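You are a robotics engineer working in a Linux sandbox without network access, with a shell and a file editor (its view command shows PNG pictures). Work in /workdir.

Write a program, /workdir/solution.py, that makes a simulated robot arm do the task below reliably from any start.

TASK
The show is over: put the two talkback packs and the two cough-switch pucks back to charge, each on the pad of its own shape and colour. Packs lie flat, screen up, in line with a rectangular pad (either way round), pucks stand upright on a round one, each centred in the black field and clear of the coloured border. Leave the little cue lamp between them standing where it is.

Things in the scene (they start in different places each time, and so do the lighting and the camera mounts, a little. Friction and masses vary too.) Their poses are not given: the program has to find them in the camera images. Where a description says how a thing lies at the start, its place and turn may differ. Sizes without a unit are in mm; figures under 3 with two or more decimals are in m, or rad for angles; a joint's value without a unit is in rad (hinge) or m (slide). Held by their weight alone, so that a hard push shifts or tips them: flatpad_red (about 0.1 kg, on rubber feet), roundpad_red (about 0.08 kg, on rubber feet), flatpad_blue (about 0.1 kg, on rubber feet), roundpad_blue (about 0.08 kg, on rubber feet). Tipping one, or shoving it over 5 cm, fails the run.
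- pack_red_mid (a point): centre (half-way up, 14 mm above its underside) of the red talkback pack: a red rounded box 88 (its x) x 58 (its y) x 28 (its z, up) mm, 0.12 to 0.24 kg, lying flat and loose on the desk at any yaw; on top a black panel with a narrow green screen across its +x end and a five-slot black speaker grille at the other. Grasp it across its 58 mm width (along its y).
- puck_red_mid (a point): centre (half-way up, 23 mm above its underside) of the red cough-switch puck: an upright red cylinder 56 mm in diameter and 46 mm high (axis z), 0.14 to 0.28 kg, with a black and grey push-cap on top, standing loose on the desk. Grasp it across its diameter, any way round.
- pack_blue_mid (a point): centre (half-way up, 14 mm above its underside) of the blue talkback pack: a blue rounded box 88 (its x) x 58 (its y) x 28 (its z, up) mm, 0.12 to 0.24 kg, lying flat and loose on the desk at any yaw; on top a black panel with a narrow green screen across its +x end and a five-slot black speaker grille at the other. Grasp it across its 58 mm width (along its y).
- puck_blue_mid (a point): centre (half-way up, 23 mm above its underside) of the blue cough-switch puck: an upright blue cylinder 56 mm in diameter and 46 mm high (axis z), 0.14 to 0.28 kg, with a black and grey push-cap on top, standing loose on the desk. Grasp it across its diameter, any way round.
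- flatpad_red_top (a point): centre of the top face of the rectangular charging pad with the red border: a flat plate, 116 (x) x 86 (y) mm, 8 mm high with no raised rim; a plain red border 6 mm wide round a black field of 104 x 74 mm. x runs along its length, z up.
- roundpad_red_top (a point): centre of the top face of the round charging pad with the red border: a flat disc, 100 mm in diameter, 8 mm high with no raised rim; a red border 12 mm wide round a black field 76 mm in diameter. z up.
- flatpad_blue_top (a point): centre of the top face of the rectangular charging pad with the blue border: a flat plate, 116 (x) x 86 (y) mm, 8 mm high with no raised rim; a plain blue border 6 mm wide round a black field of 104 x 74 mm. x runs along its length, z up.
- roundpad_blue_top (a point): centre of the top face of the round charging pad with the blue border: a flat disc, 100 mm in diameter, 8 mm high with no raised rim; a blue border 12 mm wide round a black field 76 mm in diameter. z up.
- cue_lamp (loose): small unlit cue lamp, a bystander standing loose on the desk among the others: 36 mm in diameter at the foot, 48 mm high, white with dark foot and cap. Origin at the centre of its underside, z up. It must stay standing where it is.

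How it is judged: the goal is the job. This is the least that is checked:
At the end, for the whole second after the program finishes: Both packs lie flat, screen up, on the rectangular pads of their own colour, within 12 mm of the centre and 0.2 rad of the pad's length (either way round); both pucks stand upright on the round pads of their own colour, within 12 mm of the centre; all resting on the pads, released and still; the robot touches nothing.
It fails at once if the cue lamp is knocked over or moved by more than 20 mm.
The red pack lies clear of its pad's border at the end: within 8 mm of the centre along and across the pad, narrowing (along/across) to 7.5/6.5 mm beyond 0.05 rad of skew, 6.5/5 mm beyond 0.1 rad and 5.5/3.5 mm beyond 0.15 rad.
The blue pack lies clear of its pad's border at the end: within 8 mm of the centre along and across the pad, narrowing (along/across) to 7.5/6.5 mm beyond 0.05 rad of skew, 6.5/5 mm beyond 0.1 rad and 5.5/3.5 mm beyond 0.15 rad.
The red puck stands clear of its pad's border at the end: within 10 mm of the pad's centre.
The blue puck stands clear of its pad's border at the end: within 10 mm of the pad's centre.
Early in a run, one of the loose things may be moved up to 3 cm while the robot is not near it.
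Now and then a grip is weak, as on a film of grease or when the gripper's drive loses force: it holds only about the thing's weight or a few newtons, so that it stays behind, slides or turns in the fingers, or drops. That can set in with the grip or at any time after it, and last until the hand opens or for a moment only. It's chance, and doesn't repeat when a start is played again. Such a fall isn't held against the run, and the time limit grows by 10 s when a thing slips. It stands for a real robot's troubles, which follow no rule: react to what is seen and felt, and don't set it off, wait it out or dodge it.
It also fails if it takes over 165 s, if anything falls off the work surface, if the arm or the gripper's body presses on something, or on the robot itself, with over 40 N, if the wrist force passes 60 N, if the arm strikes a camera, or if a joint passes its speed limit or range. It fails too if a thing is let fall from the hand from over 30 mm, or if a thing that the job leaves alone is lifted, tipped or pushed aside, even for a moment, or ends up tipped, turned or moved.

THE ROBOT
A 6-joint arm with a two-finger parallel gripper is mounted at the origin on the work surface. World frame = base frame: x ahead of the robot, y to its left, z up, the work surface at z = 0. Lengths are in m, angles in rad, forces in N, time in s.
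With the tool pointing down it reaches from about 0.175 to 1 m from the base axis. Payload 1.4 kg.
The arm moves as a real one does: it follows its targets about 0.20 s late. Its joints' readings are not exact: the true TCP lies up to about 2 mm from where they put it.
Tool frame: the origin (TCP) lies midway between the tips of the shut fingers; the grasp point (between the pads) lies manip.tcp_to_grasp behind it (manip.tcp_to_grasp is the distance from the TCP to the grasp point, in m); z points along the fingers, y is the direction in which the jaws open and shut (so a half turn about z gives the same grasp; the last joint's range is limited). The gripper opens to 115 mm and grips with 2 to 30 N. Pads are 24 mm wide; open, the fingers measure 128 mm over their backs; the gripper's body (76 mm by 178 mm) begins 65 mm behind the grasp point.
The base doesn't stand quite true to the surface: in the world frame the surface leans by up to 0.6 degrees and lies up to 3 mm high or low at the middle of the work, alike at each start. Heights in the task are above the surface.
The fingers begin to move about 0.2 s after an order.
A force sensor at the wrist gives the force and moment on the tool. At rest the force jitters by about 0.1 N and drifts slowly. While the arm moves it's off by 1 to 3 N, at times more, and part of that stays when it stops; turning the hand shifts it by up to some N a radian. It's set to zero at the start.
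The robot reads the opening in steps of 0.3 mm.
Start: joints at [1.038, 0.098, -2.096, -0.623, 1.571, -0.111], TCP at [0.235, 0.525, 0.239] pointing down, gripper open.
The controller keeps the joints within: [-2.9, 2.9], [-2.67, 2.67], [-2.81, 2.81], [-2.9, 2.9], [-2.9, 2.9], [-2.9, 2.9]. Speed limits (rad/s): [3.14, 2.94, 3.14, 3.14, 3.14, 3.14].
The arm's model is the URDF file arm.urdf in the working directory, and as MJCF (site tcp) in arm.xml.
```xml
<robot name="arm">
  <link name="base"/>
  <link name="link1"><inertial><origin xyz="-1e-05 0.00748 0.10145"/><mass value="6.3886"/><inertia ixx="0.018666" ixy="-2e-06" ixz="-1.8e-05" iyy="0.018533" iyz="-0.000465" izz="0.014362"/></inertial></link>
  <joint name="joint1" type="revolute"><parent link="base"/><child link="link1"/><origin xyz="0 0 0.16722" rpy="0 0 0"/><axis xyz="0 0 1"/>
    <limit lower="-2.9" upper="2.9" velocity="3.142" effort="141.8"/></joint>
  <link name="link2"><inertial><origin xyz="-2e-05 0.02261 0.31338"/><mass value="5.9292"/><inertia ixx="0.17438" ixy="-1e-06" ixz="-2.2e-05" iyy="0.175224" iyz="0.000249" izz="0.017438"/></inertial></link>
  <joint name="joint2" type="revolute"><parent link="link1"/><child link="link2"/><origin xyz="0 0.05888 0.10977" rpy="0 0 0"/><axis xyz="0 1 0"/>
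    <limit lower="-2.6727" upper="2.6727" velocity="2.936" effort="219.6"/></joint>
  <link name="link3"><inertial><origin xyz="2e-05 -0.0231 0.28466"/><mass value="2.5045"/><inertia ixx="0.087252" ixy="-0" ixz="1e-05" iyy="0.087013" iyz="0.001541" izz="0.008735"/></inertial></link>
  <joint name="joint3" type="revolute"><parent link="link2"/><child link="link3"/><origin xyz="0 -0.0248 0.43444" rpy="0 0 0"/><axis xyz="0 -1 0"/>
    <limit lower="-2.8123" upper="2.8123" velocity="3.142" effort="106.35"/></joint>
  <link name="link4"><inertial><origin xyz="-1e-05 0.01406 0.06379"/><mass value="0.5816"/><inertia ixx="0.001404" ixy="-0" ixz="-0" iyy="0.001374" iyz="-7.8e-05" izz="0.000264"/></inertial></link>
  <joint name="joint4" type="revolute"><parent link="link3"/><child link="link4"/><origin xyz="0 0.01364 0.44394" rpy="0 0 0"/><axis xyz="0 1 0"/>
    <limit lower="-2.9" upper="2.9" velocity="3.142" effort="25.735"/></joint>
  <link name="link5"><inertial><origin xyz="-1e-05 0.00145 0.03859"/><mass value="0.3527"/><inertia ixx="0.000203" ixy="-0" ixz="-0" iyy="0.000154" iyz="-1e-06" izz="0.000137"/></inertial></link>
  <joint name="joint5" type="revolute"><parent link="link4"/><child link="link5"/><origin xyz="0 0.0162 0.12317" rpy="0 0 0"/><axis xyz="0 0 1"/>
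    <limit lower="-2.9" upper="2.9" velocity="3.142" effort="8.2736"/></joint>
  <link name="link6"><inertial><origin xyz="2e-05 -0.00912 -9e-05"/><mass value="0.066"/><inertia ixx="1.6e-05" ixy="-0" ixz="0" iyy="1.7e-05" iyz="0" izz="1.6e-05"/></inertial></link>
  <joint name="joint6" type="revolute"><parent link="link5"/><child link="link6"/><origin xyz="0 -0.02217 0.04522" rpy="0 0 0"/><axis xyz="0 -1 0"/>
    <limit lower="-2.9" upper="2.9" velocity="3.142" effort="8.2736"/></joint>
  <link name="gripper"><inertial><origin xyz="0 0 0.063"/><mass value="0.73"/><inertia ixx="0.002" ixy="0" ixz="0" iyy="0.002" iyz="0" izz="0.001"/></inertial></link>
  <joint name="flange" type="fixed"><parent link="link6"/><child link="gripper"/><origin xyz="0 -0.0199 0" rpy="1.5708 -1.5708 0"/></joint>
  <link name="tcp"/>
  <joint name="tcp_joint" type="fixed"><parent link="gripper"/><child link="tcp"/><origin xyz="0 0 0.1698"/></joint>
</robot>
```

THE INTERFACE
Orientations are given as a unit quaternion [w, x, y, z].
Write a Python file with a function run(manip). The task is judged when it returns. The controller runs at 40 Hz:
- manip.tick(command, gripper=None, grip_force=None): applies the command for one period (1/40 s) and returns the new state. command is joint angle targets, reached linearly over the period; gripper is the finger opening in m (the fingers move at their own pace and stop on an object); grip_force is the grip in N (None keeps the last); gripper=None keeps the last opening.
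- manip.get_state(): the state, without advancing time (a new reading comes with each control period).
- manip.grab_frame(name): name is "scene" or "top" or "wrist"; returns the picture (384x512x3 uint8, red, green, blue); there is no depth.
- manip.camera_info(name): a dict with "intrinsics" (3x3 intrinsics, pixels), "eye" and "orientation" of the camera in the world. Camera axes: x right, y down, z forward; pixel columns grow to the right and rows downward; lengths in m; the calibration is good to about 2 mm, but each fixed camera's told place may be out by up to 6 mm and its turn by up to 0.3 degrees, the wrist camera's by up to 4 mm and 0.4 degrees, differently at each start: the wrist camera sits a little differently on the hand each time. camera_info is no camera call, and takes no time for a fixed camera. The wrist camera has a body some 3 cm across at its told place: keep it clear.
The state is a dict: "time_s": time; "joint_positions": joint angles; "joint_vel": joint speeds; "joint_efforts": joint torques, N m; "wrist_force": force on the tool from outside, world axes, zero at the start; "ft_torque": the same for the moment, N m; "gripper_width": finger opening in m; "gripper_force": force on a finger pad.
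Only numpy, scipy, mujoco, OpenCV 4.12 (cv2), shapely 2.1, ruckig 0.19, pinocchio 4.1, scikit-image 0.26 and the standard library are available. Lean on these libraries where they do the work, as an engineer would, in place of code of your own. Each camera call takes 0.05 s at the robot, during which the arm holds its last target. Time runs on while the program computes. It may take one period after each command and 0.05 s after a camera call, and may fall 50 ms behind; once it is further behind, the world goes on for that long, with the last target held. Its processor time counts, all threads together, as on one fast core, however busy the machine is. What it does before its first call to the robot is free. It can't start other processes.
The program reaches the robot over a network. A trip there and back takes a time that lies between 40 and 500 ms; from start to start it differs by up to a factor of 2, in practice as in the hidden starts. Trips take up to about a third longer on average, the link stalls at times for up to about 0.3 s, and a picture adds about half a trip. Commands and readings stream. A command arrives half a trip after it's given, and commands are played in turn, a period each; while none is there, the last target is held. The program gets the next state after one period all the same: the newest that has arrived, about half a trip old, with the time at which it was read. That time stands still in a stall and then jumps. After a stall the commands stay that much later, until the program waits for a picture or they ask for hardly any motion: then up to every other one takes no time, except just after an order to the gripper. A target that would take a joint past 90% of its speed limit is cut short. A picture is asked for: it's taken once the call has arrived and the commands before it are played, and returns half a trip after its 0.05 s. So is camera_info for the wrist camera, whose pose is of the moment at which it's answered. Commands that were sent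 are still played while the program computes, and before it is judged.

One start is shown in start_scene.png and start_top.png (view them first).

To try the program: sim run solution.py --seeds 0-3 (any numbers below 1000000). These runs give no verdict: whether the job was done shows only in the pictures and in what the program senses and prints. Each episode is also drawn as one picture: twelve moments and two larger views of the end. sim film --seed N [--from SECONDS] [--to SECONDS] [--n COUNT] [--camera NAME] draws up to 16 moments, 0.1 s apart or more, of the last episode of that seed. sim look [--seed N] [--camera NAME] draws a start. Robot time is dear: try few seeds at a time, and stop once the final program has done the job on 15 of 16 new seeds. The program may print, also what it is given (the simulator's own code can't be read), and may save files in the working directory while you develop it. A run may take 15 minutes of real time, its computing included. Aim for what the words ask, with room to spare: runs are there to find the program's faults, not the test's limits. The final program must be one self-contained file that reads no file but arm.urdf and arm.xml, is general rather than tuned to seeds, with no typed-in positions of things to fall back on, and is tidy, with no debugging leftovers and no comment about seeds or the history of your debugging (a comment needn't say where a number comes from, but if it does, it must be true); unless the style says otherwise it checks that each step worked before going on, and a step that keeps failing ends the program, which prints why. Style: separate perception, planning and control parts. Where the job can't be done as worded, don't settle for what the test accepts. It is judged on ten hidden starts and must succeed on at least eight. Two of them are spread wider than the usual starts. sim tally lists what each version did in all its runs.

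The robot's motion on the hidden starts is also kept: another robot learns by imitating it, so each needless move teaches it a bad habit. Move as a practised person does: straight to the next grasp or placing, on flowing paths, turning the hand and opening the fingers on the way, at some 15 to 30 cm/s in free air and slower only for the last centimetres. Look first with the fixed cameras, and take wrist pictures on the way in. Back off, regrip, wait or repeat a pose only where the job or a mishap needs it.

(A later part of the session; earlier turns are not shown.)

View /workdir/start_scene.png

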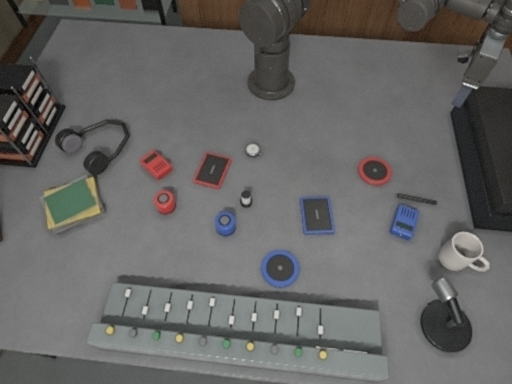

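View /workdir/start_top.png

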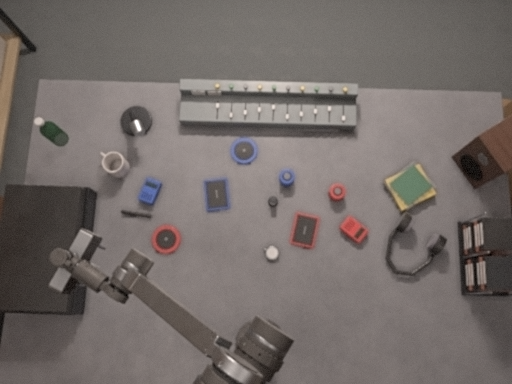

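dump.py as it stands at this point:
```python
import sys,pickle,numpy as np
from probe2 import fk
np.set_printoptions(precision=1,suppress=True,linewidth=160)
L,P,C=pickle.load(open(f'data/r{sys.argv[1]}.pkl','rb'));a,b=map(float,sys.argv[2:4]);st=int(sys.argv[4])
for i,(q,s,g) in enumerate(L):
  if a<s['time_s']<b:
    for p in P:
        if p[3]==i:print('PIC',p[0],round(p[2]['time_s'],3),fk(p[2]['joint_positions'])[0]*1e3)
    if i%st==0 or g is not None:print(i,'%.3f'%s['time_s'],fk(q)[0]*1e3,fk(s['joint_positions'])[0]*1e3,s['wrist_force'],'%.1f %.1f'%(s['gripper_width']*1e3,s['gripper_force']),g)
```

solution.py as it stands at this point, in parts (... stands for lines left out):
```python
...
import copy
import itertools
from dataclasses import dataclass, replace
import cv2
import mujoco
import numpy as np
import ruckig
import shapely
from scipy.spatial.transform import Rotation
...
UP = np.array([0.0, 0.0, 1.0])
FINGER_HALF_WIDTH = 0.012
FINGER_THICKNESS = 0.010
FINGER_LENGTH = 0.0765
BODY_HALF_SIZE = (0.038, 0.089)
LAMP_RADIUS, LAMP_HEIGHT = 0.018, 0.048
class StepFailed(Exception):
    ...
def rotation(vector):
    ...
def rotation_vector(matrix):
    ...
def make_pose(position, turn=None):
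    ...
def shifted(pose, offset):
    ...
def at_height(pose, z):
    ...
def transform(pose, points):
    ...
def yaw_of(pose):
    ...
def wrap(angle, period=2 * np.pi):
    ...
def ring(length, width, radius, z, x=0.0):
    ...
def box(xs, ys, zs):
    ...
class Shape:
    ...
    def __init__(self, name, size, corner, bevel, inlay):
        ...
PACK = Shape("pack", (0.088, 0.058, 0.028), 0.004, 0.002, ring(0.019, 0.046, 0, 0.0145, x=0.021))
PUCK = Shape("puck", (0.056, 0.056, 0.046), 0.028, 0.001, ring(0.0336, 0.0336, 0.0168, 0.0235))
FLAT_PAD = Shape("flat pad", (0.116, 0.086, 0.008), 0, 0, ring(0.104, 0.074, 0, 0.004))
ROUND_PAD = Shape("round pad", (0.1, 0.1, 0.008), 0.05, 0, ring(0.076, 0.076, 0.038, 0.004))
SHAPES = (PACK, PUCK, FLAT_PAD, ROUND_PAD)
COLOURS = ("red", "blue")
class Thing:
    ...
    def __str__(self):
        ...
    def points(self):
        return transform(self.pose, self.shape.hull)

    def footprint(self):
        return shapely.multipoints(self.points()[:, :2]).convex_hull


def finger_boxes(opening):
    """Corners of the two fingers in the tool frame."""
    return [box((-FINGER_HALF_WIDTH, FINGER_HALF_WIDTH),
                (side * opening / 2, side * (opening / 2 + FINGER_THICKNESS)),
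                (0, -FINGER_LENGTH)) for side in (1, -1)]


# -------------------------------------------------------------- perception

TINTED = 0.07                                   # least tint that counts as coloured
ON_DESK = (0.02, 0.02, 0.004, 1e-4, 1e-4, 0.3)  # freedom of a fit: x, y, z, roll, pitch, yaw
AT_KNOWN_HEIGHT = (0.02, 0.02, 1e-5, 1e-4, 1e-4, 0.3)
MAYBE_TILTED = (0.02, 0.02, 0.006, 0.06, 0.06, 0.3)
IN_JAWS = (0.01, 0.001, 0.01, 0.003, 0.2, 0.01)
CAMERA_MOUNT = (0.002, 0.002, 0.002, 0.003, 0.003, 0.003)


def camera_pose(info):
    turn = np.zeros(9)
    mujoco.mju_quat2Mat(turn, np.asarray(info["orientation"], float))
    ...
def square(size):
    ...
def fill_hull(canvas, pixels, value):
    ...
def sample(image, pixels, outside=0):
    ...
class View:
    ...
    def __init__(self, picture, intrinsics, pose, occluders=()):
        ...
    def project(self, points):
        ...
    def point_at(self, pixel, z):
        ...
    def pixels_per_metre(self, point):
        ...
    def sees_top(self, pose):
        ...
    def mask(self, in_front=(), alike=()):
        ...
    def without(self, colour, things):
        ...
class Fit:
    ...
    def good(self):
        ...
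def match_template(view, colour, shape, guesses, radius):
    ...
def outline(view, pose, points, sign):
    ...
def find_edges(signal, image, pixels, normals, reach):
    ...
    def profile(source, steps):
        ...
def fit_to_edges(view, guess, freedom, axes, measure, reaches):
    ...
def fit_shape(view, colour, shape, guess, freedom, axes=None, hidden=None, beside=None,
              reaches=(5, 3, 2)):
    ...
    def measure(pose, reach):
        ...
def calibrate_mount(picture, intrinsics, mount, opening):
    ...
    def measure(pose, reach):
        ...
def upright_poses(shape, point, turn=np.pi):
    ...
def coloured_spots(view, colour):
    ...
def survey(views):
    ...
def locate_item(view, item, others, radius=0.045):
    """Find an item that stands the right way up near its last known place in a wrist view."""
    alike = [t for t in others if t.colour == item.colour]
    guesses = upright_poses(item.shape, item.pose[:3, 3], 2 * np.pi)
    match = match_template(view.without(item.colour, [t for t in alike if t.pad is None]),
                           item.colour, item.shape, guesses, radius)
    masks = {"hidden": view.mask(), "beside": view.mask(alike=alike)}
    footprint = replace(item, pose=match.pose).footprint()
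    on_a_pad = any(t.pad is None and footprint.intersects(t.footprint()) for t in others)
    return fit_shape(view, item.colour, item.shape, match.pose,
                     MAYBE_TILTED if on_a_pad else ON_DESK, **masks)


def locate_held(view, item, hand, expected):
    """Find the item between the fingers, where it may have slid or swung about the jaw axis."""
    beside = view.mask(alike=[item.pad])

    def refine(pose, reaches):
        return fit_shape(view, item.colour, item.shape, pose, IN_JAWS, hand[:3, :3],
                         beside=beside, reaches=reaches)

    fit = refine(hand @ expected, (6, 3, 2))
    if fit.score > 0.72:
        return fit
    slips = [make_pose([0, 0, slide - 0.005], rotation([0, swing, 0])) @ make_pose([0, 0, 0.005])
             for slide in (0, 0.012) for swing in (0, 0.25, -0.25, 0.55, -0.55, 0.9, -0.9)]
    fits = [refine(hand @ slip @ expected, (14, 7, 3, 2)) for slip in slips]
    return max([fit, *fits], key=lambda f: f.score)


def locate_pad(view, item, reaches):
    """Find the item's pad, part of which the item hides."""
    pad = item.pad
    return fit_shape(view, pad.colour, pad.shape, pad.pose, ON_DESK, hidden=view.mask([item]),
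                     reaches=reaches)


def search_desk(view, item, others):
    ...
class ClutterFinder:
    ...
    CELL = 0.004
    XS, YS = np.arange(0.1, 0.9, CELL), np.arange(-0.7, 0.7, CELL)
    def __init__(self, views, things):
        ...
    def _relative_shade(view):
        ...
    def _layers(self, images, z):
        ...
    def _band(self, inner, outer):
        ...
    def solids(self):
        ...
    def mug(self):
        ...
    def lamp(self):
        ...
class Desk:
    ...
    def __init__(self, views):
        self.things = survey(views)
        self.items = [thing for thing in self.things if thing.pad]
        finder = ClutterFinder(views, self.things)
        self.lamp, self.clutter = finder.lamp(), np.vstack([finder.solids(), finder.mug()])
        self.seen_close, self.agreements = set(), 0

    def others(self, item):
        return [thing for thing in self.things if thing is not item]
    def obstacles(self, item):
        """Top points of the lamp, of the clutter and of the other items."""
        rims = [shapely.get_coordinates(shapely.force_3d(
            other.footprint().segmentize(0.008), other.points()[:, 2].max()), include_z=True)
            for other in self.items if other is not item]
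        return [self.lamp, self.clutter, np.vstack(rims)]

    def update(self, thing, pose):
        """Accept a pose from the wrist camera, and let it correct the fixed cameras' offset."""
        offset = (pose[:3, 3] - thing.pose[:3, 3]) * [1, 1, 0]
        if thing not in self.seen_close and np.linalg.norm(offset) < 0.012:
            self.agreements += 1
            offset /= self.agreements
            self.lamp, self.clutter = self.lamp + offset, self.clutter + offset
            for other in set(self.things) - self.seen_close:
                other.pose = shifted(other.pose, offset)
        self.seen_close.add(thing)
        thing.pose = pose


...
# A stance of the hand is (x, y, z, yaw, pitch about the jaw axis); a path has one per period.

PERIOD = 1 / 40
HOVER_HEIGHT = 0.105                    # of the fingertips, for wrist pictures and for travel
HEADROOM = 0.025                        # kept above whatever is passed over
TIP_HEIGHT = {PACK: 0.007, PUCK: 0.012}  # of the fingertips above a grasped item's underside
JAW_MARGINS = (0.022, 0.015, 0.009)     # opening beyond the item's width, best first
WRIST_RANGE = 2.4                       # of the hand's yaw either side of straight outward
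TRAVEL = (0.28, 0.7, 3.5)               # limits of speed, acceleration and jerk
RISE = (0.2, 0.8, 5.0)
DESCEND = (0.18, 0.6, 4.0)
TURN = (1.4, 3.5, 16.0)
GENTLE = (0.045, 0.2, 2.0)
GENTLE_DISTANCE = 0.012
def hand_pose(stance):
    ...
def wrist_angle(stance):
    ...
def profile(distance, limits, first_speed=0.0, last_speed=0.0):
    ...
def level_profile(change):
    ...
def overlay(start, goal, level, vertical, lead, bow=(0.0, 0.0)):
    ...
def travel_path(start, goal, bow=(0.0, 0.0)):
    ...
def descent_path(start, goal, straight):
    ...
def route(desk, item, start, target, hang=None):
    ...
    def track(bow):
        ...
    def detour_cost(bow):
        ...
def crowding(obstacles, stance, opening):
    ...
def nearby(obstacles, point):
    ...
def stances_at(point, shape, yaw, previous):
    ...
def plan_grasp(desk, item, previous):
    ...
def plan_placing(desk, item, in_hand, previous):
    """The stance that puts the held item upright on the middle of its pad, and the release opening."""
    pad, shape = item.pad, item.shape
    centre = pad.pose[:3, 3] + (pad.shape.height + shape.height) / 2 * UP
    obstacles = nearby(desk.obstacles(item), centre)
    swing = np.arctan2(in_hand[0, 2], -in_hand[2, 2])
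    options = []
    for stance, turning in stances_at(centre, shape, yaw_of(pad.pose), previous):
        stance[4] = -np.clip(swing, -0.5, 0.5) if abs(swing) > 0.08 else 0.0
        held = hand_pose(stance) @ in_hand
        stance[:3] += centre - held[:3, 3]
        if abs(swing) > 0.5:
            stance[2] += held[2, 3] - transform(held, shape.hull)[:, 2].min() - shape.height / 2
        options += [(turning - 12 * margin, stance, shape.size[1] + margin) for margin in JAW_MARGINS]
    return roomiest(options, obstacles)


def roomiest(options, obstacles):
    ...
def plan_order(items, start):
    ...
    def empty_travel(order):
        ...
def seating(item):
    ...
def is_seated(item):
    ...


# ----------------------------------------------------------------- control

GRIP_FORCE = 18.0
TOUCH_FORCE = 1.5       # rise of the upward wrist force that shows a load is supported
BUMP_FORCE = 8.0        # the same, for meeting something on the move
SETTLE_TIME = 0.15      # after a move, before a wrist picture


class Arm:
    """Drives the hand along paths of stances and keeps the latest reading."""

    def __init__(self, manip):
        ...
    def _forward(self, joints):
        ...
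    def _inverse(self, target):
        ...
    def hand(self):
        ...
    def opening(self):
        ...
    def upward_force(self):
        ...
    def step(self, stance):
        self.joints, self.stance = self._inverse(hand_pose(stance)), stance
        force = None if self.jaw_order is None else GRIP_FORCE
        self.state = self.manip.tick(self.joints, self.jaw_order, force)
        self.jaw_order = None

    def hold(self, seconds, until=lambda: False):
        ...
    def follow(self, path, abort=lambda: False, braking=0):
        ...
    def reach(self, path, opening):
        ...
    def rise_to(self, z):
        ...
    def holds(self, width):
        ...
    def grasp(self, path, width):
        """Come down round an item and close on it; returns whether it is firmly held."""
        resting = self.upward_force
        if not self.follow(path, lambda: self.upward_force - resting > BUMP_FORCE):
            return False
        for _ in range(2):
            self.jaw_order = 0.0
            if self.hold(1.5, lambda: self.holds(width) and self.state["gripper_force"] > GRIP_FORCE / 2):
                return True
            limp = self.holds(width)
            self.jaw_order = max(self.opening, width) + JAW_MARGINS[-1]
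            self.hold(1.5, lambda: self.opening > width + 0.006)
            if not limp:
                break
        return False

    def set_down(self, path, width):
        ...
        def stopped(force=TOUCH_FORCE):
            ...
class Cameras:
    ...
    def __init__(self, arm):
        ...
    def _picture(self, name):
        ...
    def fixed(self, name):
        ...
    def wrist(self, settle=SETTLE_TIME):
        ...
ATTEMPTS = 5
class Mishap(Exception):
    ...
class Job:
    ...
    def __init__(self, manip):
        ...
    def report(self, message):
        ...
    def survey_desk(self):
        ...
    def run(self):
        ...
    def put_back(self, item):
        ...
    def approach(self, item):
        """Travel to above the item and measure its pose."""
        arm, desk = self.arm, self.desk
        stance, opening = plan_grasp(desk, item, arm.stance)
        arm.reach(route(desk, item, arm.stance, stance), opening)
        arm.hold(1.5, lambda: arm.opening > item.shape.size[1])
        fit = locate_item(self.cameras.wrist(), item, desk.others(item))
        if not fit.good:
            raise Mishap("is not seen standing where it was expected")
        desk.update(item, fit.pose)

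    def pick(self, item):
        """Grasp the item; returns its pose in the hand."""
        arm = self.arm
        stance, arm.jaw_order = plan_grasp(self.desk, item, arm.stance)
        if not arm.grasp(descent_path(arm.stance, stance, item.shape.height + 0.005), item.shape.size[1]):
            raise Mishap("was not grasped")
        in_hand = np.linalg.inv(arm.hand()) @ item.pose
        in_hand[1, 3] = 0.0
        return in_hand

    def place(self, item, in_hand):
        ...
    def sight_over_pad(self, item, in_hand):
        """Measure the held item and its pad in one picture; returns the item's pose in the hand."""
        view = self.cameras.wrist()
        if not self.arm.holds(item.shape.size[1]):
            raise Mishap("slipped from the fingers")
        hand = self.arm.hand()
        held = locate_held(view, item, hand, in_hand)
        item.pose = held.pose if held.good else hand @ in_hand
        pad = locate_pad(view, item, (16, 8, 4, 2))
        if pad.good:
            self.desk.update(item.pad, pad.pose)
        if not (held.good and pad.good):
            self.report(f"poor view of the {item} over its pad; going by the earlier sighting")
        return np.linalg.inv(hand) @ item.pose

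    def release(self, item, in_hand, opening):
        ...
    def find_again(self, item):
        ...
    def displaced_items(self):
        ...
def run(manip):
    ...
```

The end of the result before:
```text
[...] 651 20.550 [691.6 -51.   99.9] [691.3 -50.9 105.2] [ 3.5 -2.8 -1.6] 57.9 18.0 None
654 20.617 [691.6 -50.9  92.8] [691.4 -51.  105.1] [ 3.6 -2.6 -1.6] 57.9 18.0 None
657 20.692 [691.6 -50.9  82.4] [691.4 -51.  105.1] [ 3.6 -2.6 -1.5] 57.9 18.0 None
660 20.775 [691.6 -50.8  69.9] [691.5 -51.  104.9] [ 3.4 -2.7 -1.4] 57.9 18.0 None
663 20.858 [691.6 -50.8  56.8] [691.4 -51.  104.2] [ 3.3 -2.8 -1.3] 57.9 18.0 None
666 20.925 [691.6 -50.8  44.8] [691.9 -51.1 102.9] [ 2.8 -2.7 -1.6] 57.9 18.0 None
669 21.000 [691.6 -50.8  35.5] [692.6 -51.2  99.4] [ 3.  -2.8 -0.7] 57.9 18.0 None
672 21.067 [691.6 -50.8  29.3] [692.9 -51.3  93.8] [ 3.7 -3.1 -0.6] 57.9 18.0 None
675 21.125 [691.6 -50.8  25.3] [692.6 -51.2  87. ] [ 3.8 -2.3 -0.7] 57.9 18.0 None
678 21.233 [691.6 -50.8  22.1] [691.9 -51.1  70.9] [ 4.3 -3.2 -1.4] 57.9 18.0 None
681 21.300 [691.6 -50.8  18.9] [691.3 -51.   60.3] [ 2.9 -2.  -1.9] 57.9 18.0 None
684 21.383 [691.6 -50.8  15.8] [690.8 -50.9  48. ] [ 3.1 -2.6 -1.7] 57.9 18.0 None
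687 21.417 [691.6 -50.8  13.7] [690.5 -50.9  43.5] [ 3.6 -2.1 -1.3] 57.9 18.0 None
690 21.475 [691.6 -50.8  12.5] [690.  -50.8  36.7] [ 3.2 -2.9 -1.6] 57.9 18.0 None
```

```bash
cd /workdir; cat > t8.py <<'E'
import pickle,numpy as np
from scipy import signal,optimize
np.set_printoptions(precision=3,suppress=True,linewidth=160)
for k in (62074,35936):
  L,P,C=pickle.load(open(f'data/r{k}.pkl','rb'))
  cuts=sorted({p[3] for p in P})
  for a,b in list(zip(cuts,cuts[1:]))[:7]:
    Q=np.array([l[0] for l in L[a:b]]);Y=np.array([l[1]['joint_positions'] for l in L[a:b]]);t=np.array([l[1]['time_s'] for l in L[a:b]]);t-=t[0];tc=np.arange(len(Q))/40
    o=[]
    for j in (0,1,2,5):
        def r(p):
            u=Q[:,j]-Q[0,j];y=signal.lsim(([1],[p[2]**2,p[1],1]),u,tc)[1]
            return (np.interp(t-p[0],tc,y)+Q[0,j]-Y[:,j])[10:]
        s=optimize.least_squares(r,[.25,.15,.05]);o.append(np.r_[s.x,np.std(s.fun)*1e3])
    print(*o)
E
python t8.py
```

```text
[0.292 0.122 0.009 0.963] [ 0.33   0.094 -0.     0.509] [0.333 0.094 0.009 0.807] [0.272 0.145 0.    1.044]
[ 0.285  0.122 -0.025  0.915] [0.317 0.085 0.019 0.884] [0.302 0.1   0.    0.674] [0.183 0.219 0.131 0.256]
[0.292 0.076 0.027 0.205] [0.242 0.137 0.029 1.052] [0.205 0.16  0.137 0.496] [0.188 0.172 0.085 0.02 ]
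[0.333 0.097 0.013 0.223] [0.283 0.14  0.084 0.66 ] [0.333 0.096 0.017 0.559] [0.263 0.165 0.076 0.039]
[0.316 0.094 0.    0.241] [0.292 0.11  0.042 1.504] [0.242 0.17  0.106 0.471] [ 0.288  0.125 -0.     0.106]
[ 0.309  0.08  -0.001  0.138] [0.275 0.124 0.022 0.838] [0.315 0.097 0.094 0.253] [0.206 0.179 0.092 0.015]
[0.283 0.125 0.041 0.273] [0.295 0.09  0.001 1.179] [0.255 0.149 0.068 0.303] [0.158 0.237 0.15  0.315]
[0.342 0.192 0.064 1.523] [ 0.45   0.102 -0.026  1.479] [0.242 0.282 0.202 2.809] [ 0.352  0.184 -0.001  1.399]
[0.413 0.105 0.025 0.179] [0.332 0.165 0.103 2.453] [ 0.425  0.096 -0.008  0.485] [0.348 0.171 0.083 0.12 ]
[ 0.424  0.107 -0.     0.093] [0.446 0.099 0.    0.811] [0.392 0.159 0.115 0.371] [0.343 0.189 0.098 0.015]
[0.333 0.162 0.028 1.235] [ 0.388  0.078 -0.     1.53 ] [0.34  0.144 0.    1.273] [0.308 0.182 0.029 2.43 ]
[0.408 0.147 0.06  0.32 ] [0.317 0.178 0.109 5.839] [0.325 0.214 0.131 0.944] [0.276 0.256 0.162 1.75 ]
[1.554 0.123 0.09  0.024] [ 0.35   0.128 -0.     0.739] [0.4   0.125 0.101 0.313] [0.276 0.185 0.096 0.081]
[ 0.608  0.091 -0.018  0.232] [ 0.248  0.373 -0.274  6.797] [ 0.183  0.16  -0.456  1.435] [ 0.583  0.12  -0.002  0.097]
```

```bash
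cd /workdir; cat > ed.py <<'E'
class Ed:
    def __init__(s):s.s=open('solution.py').read()
    def r(s,a,b):
        assert s.s.count(a)==1,(s.s.count(a),a);s.s=s.s.replace(a,b)
    def between(s,a,b,t):
        i=s.s.index(a);j=s.s.index(b,i);s.s=s.s[:i]+t+s.s[j:]
    def save(s):
        open('solution.py','w').write(s.s);open('dev.py','w').write(s.s+open('wrap.txt').read())
E
python - <<'E'
from ed import Ed
e=Ed()
e.r("""        self.joints, self.stance = self._inverse(hand_pose(stance)), stance
""","""        joints = self._inverse(hand_pose(stance))
        command = joints + (joints - self.joints) * LEAD_TIME / PERIOD
        self.joints, self.stance = joints, stance
""")
e.r("self.manip.tick(self.joints,","self.manip.tick(command,")
e.r("SETTLE_TIME = 0.15 ","LEAD_TIME = 0.08        # velocity lead that cancels most of the servos' slow settling\nSETTLE_TIME = 0.15 ")
e.between("def locate_held","def locate_pad",'''def locate_held(view, item, hand, expected):
    """Find the item between the fingers: as it was grasped, unless it has plainly slid or swung."""
    beside = view.mask(alike=[item.pad])

    def refine(in_hand, freedom, reaches):
        return fit_shape(view, item.colour, item.shape, hand @ in_hand, freedom, hand[:3, :3],
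                         beside=beside, reaches=reaches)

    steady = refine(expected, AS_GRASPED, (6, 3, 2))
    if steady.score > 0.75:
        return steady
    slips = [make_pose([0, 0, slide - 0.005], rotation([0, swing, 0])) @ make_pose([0, 0, 0.005])
             for slide in (0, 0.012) for swing in (0, 0.25, -0.25, 0.55, -0.55, 0.9, -0.9)]
    slipped = max((refine(slip @ expected, SLIPPED, (14, 7, 3, 2)) for slip in slips),
                  key=lambda fit: fit.score)
    return slipped if slipped.score > steady.score + 0.15 else steady


''')
e.r("IN_JAWS = (0.01, 0.001, 0.01, 0.003, 0.2, 0.01)","AS_GRASPED = (0.005, 0.001, 1e-5, 1e-4, 1e-4, 0.01)\nSLIPPED = (0.01, 0.001, 0.01, 1e-4, 0.2, 0.01)")
e.r("""        self.seen_close, self.agreements = set(), 0
""","""        self.seen_close, self.agreements = set(), 0
        self.level_equations = [[1 / 0.004, 0, 0, 0], [0, 1 / 0.005, 0, 0], [0, 0, 1 / 0.005, 0]]
        self.middle = np.mean([thing.pose[:2, 3] for thing in self.things], axis=0)
""")
e.between("    def update(self","        offset = (pose",'''    def _on_surface(self, thing, pose, view):
        """Add a sighting to the fit of the desk's plane, and move it along its ray onto that plane."""
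        terms, half = [1, *(pose[:2, 3] - self.middle)], thing.shape.height / 2
        spread = 0.002 if thing.pad else 0.0008
        self.level_equations.append(np.array([*terms, pose[2, 3] - half]) / spread)
        equations = np.array(self.level_equations)
        plane = np.linalg.lstsq(equations[:, :3], equations[:, 3], rcond=None)[0]
        return make_pose(view.point_at(view.project(pose[:3, 3]), plane @ terms + half), pose[:3, :3])

    def update(self, thing, pose, view):
        """Accept a pose from the wrist camera, and let it correct the fixed cameras' offset."""
        if pose[2, 2] > 0.9999 and pose[2, 3] < thing.shape.height / 2 + 0.008 and not overlaps(
                replace(thing, pose=pose), [t for t in self.others(thing) if t.pad is None]):
            pose = self._on_surface(thing, pose, view)
''')
e.r("desk.update(item, fit.pose)","desk.update(item, fit.pose, view)")
e.r("fit = locate_item(self.cameras.wrist(), item","view = self.cameras.wrist()\n        fit = locate_item(view, item")
e.r("self.desk.update(item.pad, pad.pose)","self.desk.update(item.pad, pad.pose, view)")
e.r("""    footprint = replace(item, pose=match.pose).footprint()
    on_a_pad = any(t.pad is None and footprint.intersects(t.footprint()) for t in others)
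""","""    on_a_pad = overlaps(replace(item, pose=match.pose), others)
""")
e.r("def finger_boxes","def overlaps(thing, others):\n    return any(thing.footprint().intersects(other.footprint()) for other in others)\n\n\ndef finger_boxes")
e.r("""        stance, arm.jaw_order = plan_grasp(self.desk, item, arm.stance)
""","""        stance, opening = plan_grasp(self.desk, item, arm.stance)
        if opening < arm.opening - 0.002:
            arm.jaw_order = opening
""")
e.r("""        if not self.follow(path, lambda: self.upward_force - resting > BUMP_FORCE):
            return False
        for _ in range(2):
            self.jaw_order = 0.0
""","""        if not self.follow(path[:-5], lambda: self.upward_force - resting > BUMP_FORCE):
            return False
        for rest in (path[-5:], path[-1:]):
            self.jaw_order = 0.0
            self.follow(rest)
""")
e.r("    centre = pad.pose[:3, 3] + (pad.shape.height + shape.height) / 2 * UP","    centre = pad.pose[:3, 3] + ((pad.shape.height + shape.height) / 2 - PRESS) * UP")
e.r("WRIST_RANGE = 2.4 ","PRESS = 0.001                           # aimed below the pad's top, so that the touch is felt\nWRIST_RANGE = 2.4 ")
e.save()
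E
sim run dev.py --seeds 2-5
```

```text
seed 2: ran (42.89 s, 0.56 s of it while the program computed)
  peaks (forces smoothed over 0.04 s; joint_speed as a share of its limit): {'wrist_N': 18.67, 'joint_speed': 0.46}
  printed:
           locate_item [463.3 283.    8.8] tilt 0.00 score 0.86 168
           locate_held [537.3  21.5 114.7] tilt 0.07 score 0.93 179
           locate_pad [532.4  17.8   0.9] tilt 0.00 score 1.00 87
           fit_shape [533.7  17.4  20.1] tilt 0.00 score 0.67 137
           locate_pad [531.6  17.9   0.6] tilt 0.00 score 0.97 140
     11.3 s  blue pack seated, 2.1 mm off centre, skew 0.000 rad
           locate_item [ 400.2 -277.7    9.2] tilt 0.00 score 1.00 194
           locate_held [ 503.9 -433.8  112. ] tilt 0.00 score 0.76 147
           locate_pad [ 506.2 -438.     1.4] tilt 0.00 score 0.99 98
           fit_shape [ 509.4 -439.5   21. ] tilt 0.00 score 0.75 153
           locate_pad [ 505.4 -436.6    0.7] tilt 0.00 score 0.97 138
     21.3 s  red pack seated, 5.0 mm off centre, skew 0.003 rad
           locate_item [563.7 -88.4  16.8] tilt 0.00 score 0.96 173
           locate_held [591.7 158.5 115.9] tilt 0.00 score 0.68 119
           locate_pad [592.5 160.6  -0.9] tilt 0.00 score 1.00 155
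           fit_shape [593.5 160.7  26.4] tilt 0.00 score 0.66 139
           locate_pad [592.8 160.4  -1. ] tilt 0.00 score 0.98 130
     30.9 s  blue puck seated, 0.7 mm off centre, skew 0.000 rad
           locate_item [450.2 142.6  17.6] tilt 0.00 score 0.98 177
           locate_held [405.2 394.4 116.2] tilt 0.00 score 0.69 120
           locate_pad [405.8 395.8   0.7] tilt 0.00 score 0.99 151
           fit_shape [406.7 395.7  27.6] tilt 0.00 score 0.66 138
           locate_pad [4.054e+02 3.954e+02 4.000e-01] tilt 0.00 score 0.98 130
     40.0 s  red puck seated, 1.4 mm off centre, skew 0.000 rad
           search_desk [ 507.9 -430.9   14. ] tilt 0.00 score 0.84 0
           search_desk [402.7 403.8  23. ] tilt 0.00 score 0.76 0
           search_desk [600.2 165.2  23. ] tilt 0.00 score 0.77 0
           search_desk [532.4  20.2  14. ] tilt 0.00 score 0.78 0
     41.4 s  all four items are on their pads
    log 76667
seed 3: ran (46.36 s, 0.62 s of it while the program computed)
  peaks (forces smoothed over 0.04 s; joint_speed as a share of its limit): {'wrist_N': 18.64, 'joint_speed': 0.52}
  printed:
           locate_item [450.2 244.9  17. ] tilt 0.00 score 0.95 173
           locate_held [ 497.  -300.2  117.7] tilt 0.06 score 0.79 141
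           locate_pad [ 497.9 -302.     2.1] tilt 0.00 score 1.00 152
           fit_shape [ 498.9 -301.    28.4] tilt 0.00 score 0.70 149
           locate_pad [ 498.2 -301.5    1.7] tilt 0.00 score 0.96 127
     12.8 s  blue puck seated, 0.9 mm off centre, skew 0.000 rad
           locate_item [ 378.3 -357.6   17.5] tilt 0.00 score 1.00 184
           locate_held [642.1 161.3 118. ] tilt 0.04 score 0.81 145
           locate_pad [ 6.424e+02  1.629e+02 -2.000e-01] tilt 0.00 score 1.00 155
           fit_shape [643.9 163.7  26.8] tilt 0.00 score 0.69 146
           locate_pad [ 6.424e+02  1.625e+02 -3.000e-01] tilt 0.00 score 1.00 131
     23.1 s  red puck seated, 2.0 mm off centre, skew 0.000 rad
           locate_item [620.7 356.2   6.1] tilt 0.00 score 0.80 158
           locate_held [426.8  20.7 111.7] tilt 0.00 score 0.78 152
           locate_pad [425.9  19.8   0.6] tilt 0.00 score 1.00 91
           fit_shape [427.5  19.4  19.8] tilt 0.00 score 0.80 163
           locate_pad [425.5  20.3   0.5] tilt 0.00 score 0.98 142
     33.4 s  blue pack seated, 2.2 mm off centre, skew 0.003 rad
           locate_item [531.2   4.2   8.8] tilt 0.00 score 0.86 167
           locate_held [ 456.9 -139.4  108.3] tilt 0.00 score 0.78 150
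           locate_pad [ 456.6 -139.5    1. ] tilt 0.00 score 1.00 92
           fit_shape [ 458.9 -140.3   20.8] tilt 0.00 score 0.66 134
           locate_pad [ 456.1 -138.8    0.5] tilt 0.00 score 0.99 143
     43.4 s  red pack seated, 3.1 mm off centre, skew 0.004 rad
           search_desk [649.7 161.8  23. ] tilt 0.00 score 0.83 0
           search_desk [ 460.9 -136.3   14. ] tilt 0.00 score 0.89 0
           search_desk [ 496.8 -305.7   23. ] tilt 0.00 score 0.78 0
           search_desk [430.4  22.   14. ] tilt 0.00 score 0.84 0
     44.8 s  all four items are on their pads
    log 7015
seed 4: ran (42.9 s, 0.75 s of it while the program computed)
  peaks (forces smoothed over 0.04 s; joint_speed as a share of its limit): {'wrist_N': 24.51, 'joint_speed': 0.55}
  printed:
           locate_item [327.7 293.7   9. ] tilt 0.00 score 0.85 167
           locate_held [658.5  86.7 111.7] tilt 0.00 score 0.76 147
           locate_pad [ 6.494e+02  1.036e+02 -3.000e-01] tilt 0.00 score 1.00 116
           fit_shape [650.4 103.8  18.5] tilt 0.00 score 0.74 150
           locate_pad [648.7 103.7  -0.8] tilt 0.00 score 0.98 143
     11.8 s  red pack seated, 1.7 mm off centre, skew 0.004 rad
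           locate_item [549.5 -49.9   8. ] tilt 0.00 score 0.99 191
           locate_held [ 421.7 -270.1  115.4] tilt 0.05 score 0.91 174
           locate_pad [ 420.  -268.5    2.2] tilt 0.00 score 0.99 88
           fit_shape [ 420.8 -269.2   22.3] tilt 0.00 score 0.85 173
           locate_pad [ 420.  -268.2    2.1] tilt 0.00 score 0.98 144
     21.2 s  blue pack seated, 1.2 mm off centre, skew 0.008 rad
           locate_item [ 493.7 -424.2   16.6] tilt 0.00 score 0.85 151
           locate_held [561.1 215.3 122.8] tilt 0.00 score 0.74 129
           locate_pad [559.5 218.6  -1.4] tilt 0.00 score 1.00 147
           fit_shape [560.  218.9  25.9] tilt 0.00 score 0.65 136
           locate_pad [559.9 218.3  -1.1] tilt 0.00 score 0.94 126
     31.5 s  blue puck seated, 0.6 mm off centre, skew 0.000 rad
           locate_item [463.3 135.2  17.8] tilt 0.00 score 0.96 172
           locate_held [ 430.5 -110.6  115.8] tilt 0.00 score 0.72 125
           locate_pad [ 431.3 -110.2    1.8] tilt 0.00 score 1.00 149
           fit_shape [ 431.5 -110.1   28. ] tilt 0.00 score 0.65 135
           locate_pad [ 431.  -110.     1.6] tilt 0.00 score 0.99 130
     40.1 s  red puck seated, 0.5 mm off centre, skew 0.000 rad
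           search_desk [647.9 103.4  14. ] tilt 0.00 score 0.89 0
           search_desk [ 424.4 -114.5   23. ] tilt 0.00 score 0.80 0
           search_desk [556.2 218.6  23. ] tilt 0.00 score 0.78 0
           search_desk [ 414.3 -269.4   14. ] tilt 0.00 score 0.86 0
     41.4 s  all four items are on their pads
    log 72828
seed 5: ran (46.5 s, 0.5 s of it while the program computed)
  peaks (forces smoothed over 0.04 s; joint_speed as a share of its limit): {'wrist_N': 26.28, 'joint_speed': 0.39}
  printed:
           locate_item [405.9 195.7   8. ] tilt 0.00 score 0.87 167
      6.7 s  the red pack slipped from the fingers
           search_desk [399.7 191.6  14. ] tilt 0.00 score 0.85 0
           locate_item [402.6 194.4   8.3] tilt 0.00 score 0.86 167
           locate_held [ 650.5 -293.4  111.5] tilt 0.00 score 0.87 169
           locate_pad [ 6.539e+02 -2.936e+02 -1.000e-01] tilt 0.00 score 1.00 107
           fit_shape [ 657.6 -295.    19.3] tilt 0.00 score 0.70 142
           locate_pad [ 6.533e+02 -2.927e+02 -6.000e-01] tilt 0.00 score 0.95 138
     17.2 s  red pack seated, 4.9 mm off centre, skew 0.005 rad
           locate_item [ 408.8 -322.8   18.7] tilt 0.00 score 0.94 171
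           locate_held [602.4 -97.3 119. ] tilt 0.01 score 0.81 144
           locate_pad [ 6.02e+02 -9.53e+01 -4.00e-01] tilt 0.00 score 1.00 147
           fit_shape [603.3 -95.5  27. ] tilt 0.00 score 0.69 146
           locate_pad [ 6.027e+02 -9.570e+01 -6.000e-01] tilt 0.00 score 0.98 127
     26.0 s  blue puck seated, 0.6 mm off centre, skew 0.000 rad
           locate_item [ 480.6 -224.7    8.5] tilt 0.00 score 0.95 183
           locate_held [654.2  51.1 115.6] tilt 0.07 score 0.94 182
           locate_pad [6.531e+02 5.330e+01 4.000e-01] tilt 0.00 score 1.00 99
           fit_shape [654.4  53.5  18.2] tilt 0.00 score 0.79 162
           locate_pad [651.8  53.3  -1. ] tilt 0.00 score 0.96 139
     34.9 s  blue pack seated, 2.6 mm off centre, skew 0.001 rad
           locate_item [609.3 255.4  17.4] tilt 0.00 score 0.96 174
           locate_held [300.9 336.4 115.7] tilt 0.00 score 0.77 134
           locate_pad [317.9 321.7   0.7] tilt 0.00 score 0.99 178
           fit_shape [318.9 322.4  27.7] tilt 0.00 score 0.66 138
           locate_pad [319.2 322.6   1.5] tilt 0.00 score 0.98 128
     43.8 s  red puck seated, 0.3 mm off centre, skew 0.000 rad
           search_desk [309.3 322.2  23. ] tilt 0.00 score 0.79 0
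           search_desk [ 655.2 -293.2   14. ] tilt 0.00 score 0.90 0
           search_desk [654.4  53.4  14. ] tilt 0.00 score 0.93 0
           search_desk [610.4 -95.1  23. ] tilt 0.00 score 0.80 0
     45.0 s  all four items are on their pads
    log 61097
seed 2 drawn, picture: /workdir/pics/film_21_2.png
seed 3 drawn, picture: /workdir/pics/film_21_3.png
seed 4 drawn, picture: /workdir/pics/film_21_4.png
seed 5 drawn, picture: /workdir/pics/film_21_5.png
4 run
```

```bash
cd /workdir; cat > harvest.py <<'E'
import pickle,numpy as np,sys,copy,io,contextlib
import solution as S
class Fake:
    def __init__(s,k):
        s.L,s.P,s.C=pickle.load(open(f'data/r{k}.pkl','rb'));s.i=s.j=0;s.s=s.P[0][2]
    def get_state(s):return s.s
    def camera_info(s,n):return s.C[n]
    def tick(s,*a):
        lim=s.P[s.j][3] if s.j<len(s.P) else len(s.L)
        s.s=s.L[min(s.i,lim-1)][1];s.i+=1;return s.s
    def grab_frame(s,n):
        p=s.P[s.j];assert p[0]==n;s.j+=1;s.i=p[3];s.s=p[2];s.pic=p[1];return p[1]
if __name__=='__main__':
  R=[]
  def spy(n):
    f=getattr(S,n)
    def g(v,it,*a):
        r=f(v,it,*a);R.append((k,n+('2' if a[0]==(6,3,2) else '') if n=='locate_pad' else n,F.pic,v.intrinsics,v.pose,v.occluders,copy.deepcopy(it),copy.deepcopy(a),r.pose));return r
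    setattr(S,n,g)
  for n in('locate_item','locate_held','locate_pad'):spy(n)
  for k in (76667,7015,72828,61097):
    F=Fake(k);S.run(F)
  pickle.dump(R,open('data/fits.pkl','wb'))
E
python harvest.py | tail -3; python dump.py 76667 2.7 4.3 2;  cat > t9.py <<'E'
from solution import *
import pickle
R=pickle.load(open('data/fits.pkl','rb'));I=[]
def draw(im,view,shape,pose,z,c):
    for p in (shape.hull,shape.inlay):
        u=view.project(transform(pose,p));cv2.polylines(im,[cv2.convexHull(np.int32(((u+.5)*z-.5)*16))],True,c,1,cv2.LINE_AA,4)
for k,n,pic,K,P,occ,it,a,r in R:
    if k==76667 and n in('locate_held','locate_pad2'):
        v=View(pic,K,P,occ);im=cv2.resize(pic[...,::-1],None,fx=4,fy=4,interpolation=cv2.INTER_CUBIC)
        if n=='locate_held':draw(im,v,it.shape,a[0]@a[1],4,(0,255,0));draw(im,v,it.shape,r,4,(0,255,255))
        else:draw(im,v,it.shape,it.pose,4,(0,255,255));draw(im,v,it.pad.shape,r,4,(255,255,0))
        I.append(im[560:1440,770:1420])
cv2.imwrite('m.png',np.vstack([np.hstack(I[0:6:2]),np.hstack(I[1:6:2])]))
E
python t9.py
```

View /workdir/m.png

```text
 34.9 s  blue pack seated, 2.6 mm off centre, skew 0.001 rad
 43.8 s  red puck seated, 0.3 mm off centre, skew 0.000 rad
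 45.0 s  all four items are on their pads
42 2.717 [378.2 352.7 152.1] [303.6 442.  197.5] [-0.2  0.5 -0.7] 115.2 0.0 None
44 2.758 [386.6 342.7 147.1] [310.3 434.1 193.7] [ 0.1  1.1 -1.1] 115.2 0.0 None
46 2.783 [395.  332.7 142.1] [314.4 429.4 191.4] [-0.1  0.7 -1.1] 115.2 0.0 None
48 2.833 [403.5 322.7 137.1] [322.7 419.8 186.7] [-0.8  0.7 -0.9] 115.2 0.0 None
50 2.892 [411.9 312.7 132. ] [332.3 408.4 181. ] [-0.9  0.6 -0.3] 115.2 0.0 None
52 2.950 [420.3 302.7 127. ] [342.  396.9 175.2] [-0.1 -0.1  0.2] 115.2 0.0 None
54 3.017 [428.6 292.9 122.1] [353.1 383.6 168.5] [ 0.3 -0.2  0.1] 115.2 0.0 None
56 3.067 [436.2 284.  117.6] [361.5 373.6 163.5] [-0.4  0.3  0. ] 114.4 0.0 None
58 3.108 [442.9 276.1 113.6] [368.5 365.3 159.3] [0.3 0.6 0. ] 110.6 0.0 None
60 3.158 [448.4 269.8 110.4] [376.9 355.4 154.3] [ 0.2 -0.3  0.6] 104.2 0.0 None
62 3.200 [452.6 265.  107.9] [383.9 347.1 150.2] [-0.4 -0.1  0.3] 97.8 0.0 None
64 3.258 [455.7 261.4 106.1] [393.8 335.4 144.3] [-0.5 -0.3 -0.6] 88.8 0.0 None
66 3.308 [457.7 259.1 105. ] [402.1 325.4 139.3] [ 0.4 -0.8  0.3] 83.2 0.0 None
68 3.358 [458.7 258.  104.4] [410.5 315.5 134.3] [-0.1 -0.   0.4] 81.2 0.0 None
70 3.408 [458.8 258.  104.4] [418.6 305.8 129.4] [-0.2  0.4  0.5] 80.3 0.0 None
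72 3.458 [458.5 258.4 104.6] [426.2 296.4 124.5] [0.3 0.3 0.3] 80.0 0.0 None
74 3.508 [458.1 258.9 104.8] [432.9 287.6 119.7] [0.8 0.3 0.3] 80.0 0.0 None
76 3.558 [457.8 259.2 105. ] [438.8 279.9 115.5] [ 0.9  0.5 -0.4] 80.0 0.0 None
78 3.608 [457.8 259.2 105. ] [444.  273.4 112. ] [ 0.2 -0.3 -0.2] 80.0 0.0 None
80 3.667 [457.8 259.2 105. ] [448.9 267.5 109. ] [ 0.3 -0.9  0.1] 80.0 0.0 None
82 3.708 [457.8 259.2 105. ] [451.7 264.3 107.4] [ 0.3 -0.4 -0.1] 80.0 0.0 None
PIC wrist 4.125 [457.5 259.7 105.7]
84 4.175 [457.8 259.5 105. ] [457.5 259.7 105.6] [-0.   0.2  0.2] 80.0 0.0 None
86 4.225 [458.1 260.7 104.1] [457.6 259.7 105.4] [0.2 0.3 0.2] 80.0 0.0 None
88 4.275 [458.7 263.4 101.7] [457.6 259.6 105.3] [0.2 0.3 0.3] 80.0 0.0 None
```

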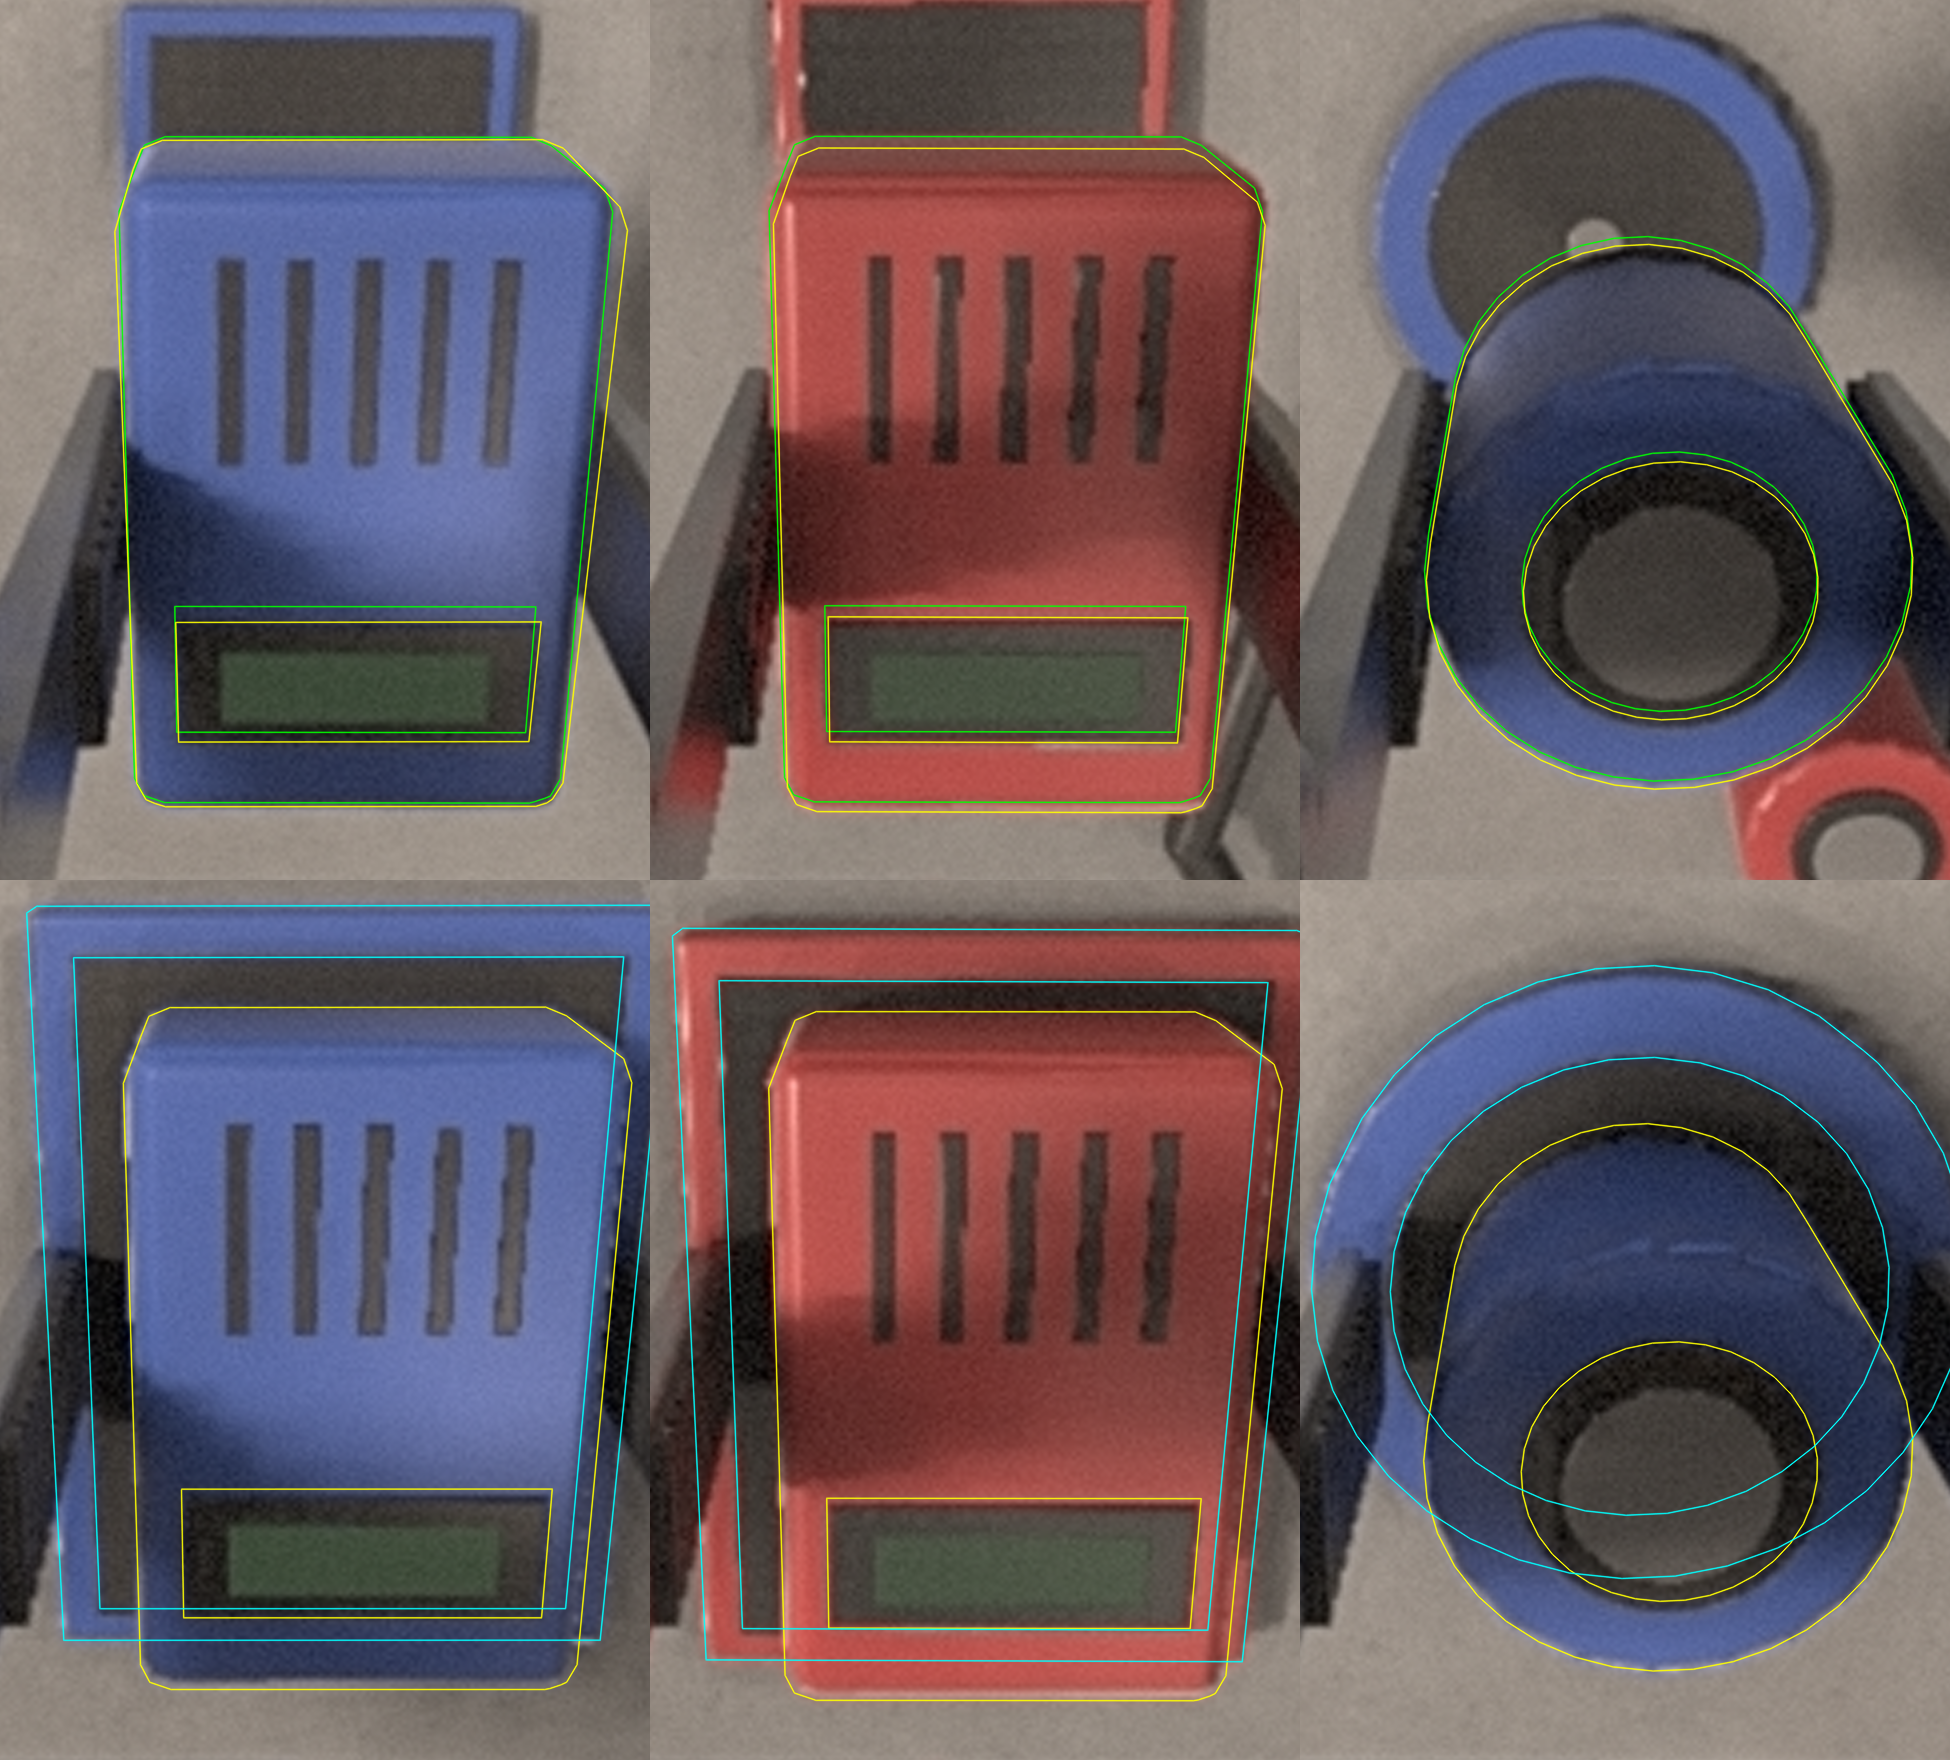

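```bash
cd /workdir; cat > t10.py <<'E'
from solution import *
import solution as S,pickle
from scipy.optimize import least_squares
np.set_printoptions(precision=2,suppress=True,linewidth=160)
R=pickle.load(open('data/fits.pkl','rb'))
g=pickle.load(open('data/s1.pkl','rb'))['wrist'][0].astype(float).mean(2)
print([round(352+((g[352:368,x:x+20].mean(1)-g[366:368,x:x+20].mean())/(g[352:354,x:x+20].mean()-g[366:368,x:x+20].mean())).sum(),2) for x in range(130,420,40)])
def mk(name,p):
    p=np.array(p)/1e3
    if name=='pack':return Shape(name,(.088-p[6],.058-p[6],.028),p[0],p[1],ring(p[2],p[3],0,p[4],x=p[5]))
    return Shape(name,(p[0],p[0],.046),p[0]/2,p[1],ring(p[2],p[2],p[2]/2,p[3]))
for name,p in(('pack',[4,2,19,46,14.5,21,0]),('puck',[56,1,33.6,23.5])):
  D=[]
  for k,n,pic,K,P,occ,it,a,r in R:
    if it.shape.name!=name or n=='locate_pad':continue
    v=View(pic,K,P,occ)
    if n=='locate_pad2':pose=it.pose;z=r[2,3]+.004+it.shape.height/2
    elif n=='locate_item':pose=r;z=it.shape.height/2-.0033-.0022*r[1,3]-.004*(r[0,3]-.5);last=z
    else:continue
    D.append([v,it.colour,make_pose(v.point_at(v.project(pose[:3,3]),z),pose[:3,:3]),v.mask(alike=[it.pad])])
  for rep in range(3):
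    sh=mk(name,p);E=[]
    for v,c,pose,mask in D:
        e=[]
        for pts,sg in((sh.hull,1),(sh.inlay,-1)):
            X,N=outline(v,pose,pts,sg);u=v.project(transform(pose,X));o,f=find_edges(np.maximum(v.tint[c],0),v.image,u,N,2)
            ok=(f>.035)&~sample(mask,(u+2*N)[:,None]).any(1);e.append((u+o[:,None]*N)[ok])
        E.append(e)
    def poses(x):return [make_pose(d[2][:3,3]+[a/1e3,b/1e3,0],rotation(c/50*UP)@d[2][:3,:3]) for d,(a,b,c) in zip(D,x[len(p):].reshape(-1,3))]
    def res(x):
        sh=mk(name,x[:len(p)]);o=[x[len(p):]*.1]
        for d,e,pose in zip(D,E,poses(x)):
            for pts,u in zip((sh.hull,sh.inlay),e):
                h=shapely.multipoints(d[0].project(transform(pose,pts))).convex_hull
                o.append(shapely.distance(h.exterior,shapely.points(u))*(1-2*shapely.contains_xy(h,*u.T)))
        return np.concatenate(o)
    x0=np.r_[p,np.zeros(3*len(D))];s=least_squares(res,x0,loss='soft_l1',f_scale=.5,max_nfev=12)
    for d,q in zip(D,poses(s.x)):d[2]=q
    p=s.x[:len(p)];print(name,p,np.std(res(x0)),np.std(s.fun))
E
python t10.py
```

```text
[np.float64(360.66), np.float64(360.51), np.float64(360.53), np.float64(360.26), np.float64(360.17), np.float64(360.09), np.float64(360.03), np.float64(359.99)]
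pack [ 3.44  1.63 18.15 46.02 15.23 21.92  0.51] 1.2201807047692717 0.5226392992802644
pack [ 3.15  1.5  18.03 46.01 15.3  22.1   0.66] 0.5365294338162941 0.507902210438275
pack [ 3.19  1.49 18.04 46.01 15.3  22.14  0.68] 0.5087843889971193 0.5067551624885424
puck [55.87  2.17 34.28 22.58] 1.0253392745868528 0.5588017976813352
puck [56.    2.76 34.58 22.03] 0.6920060100982557 0.5851429783937471
puck [55.99  2.87 34.69 21.95] 0.5976064383810644 0.5920621463619684
```

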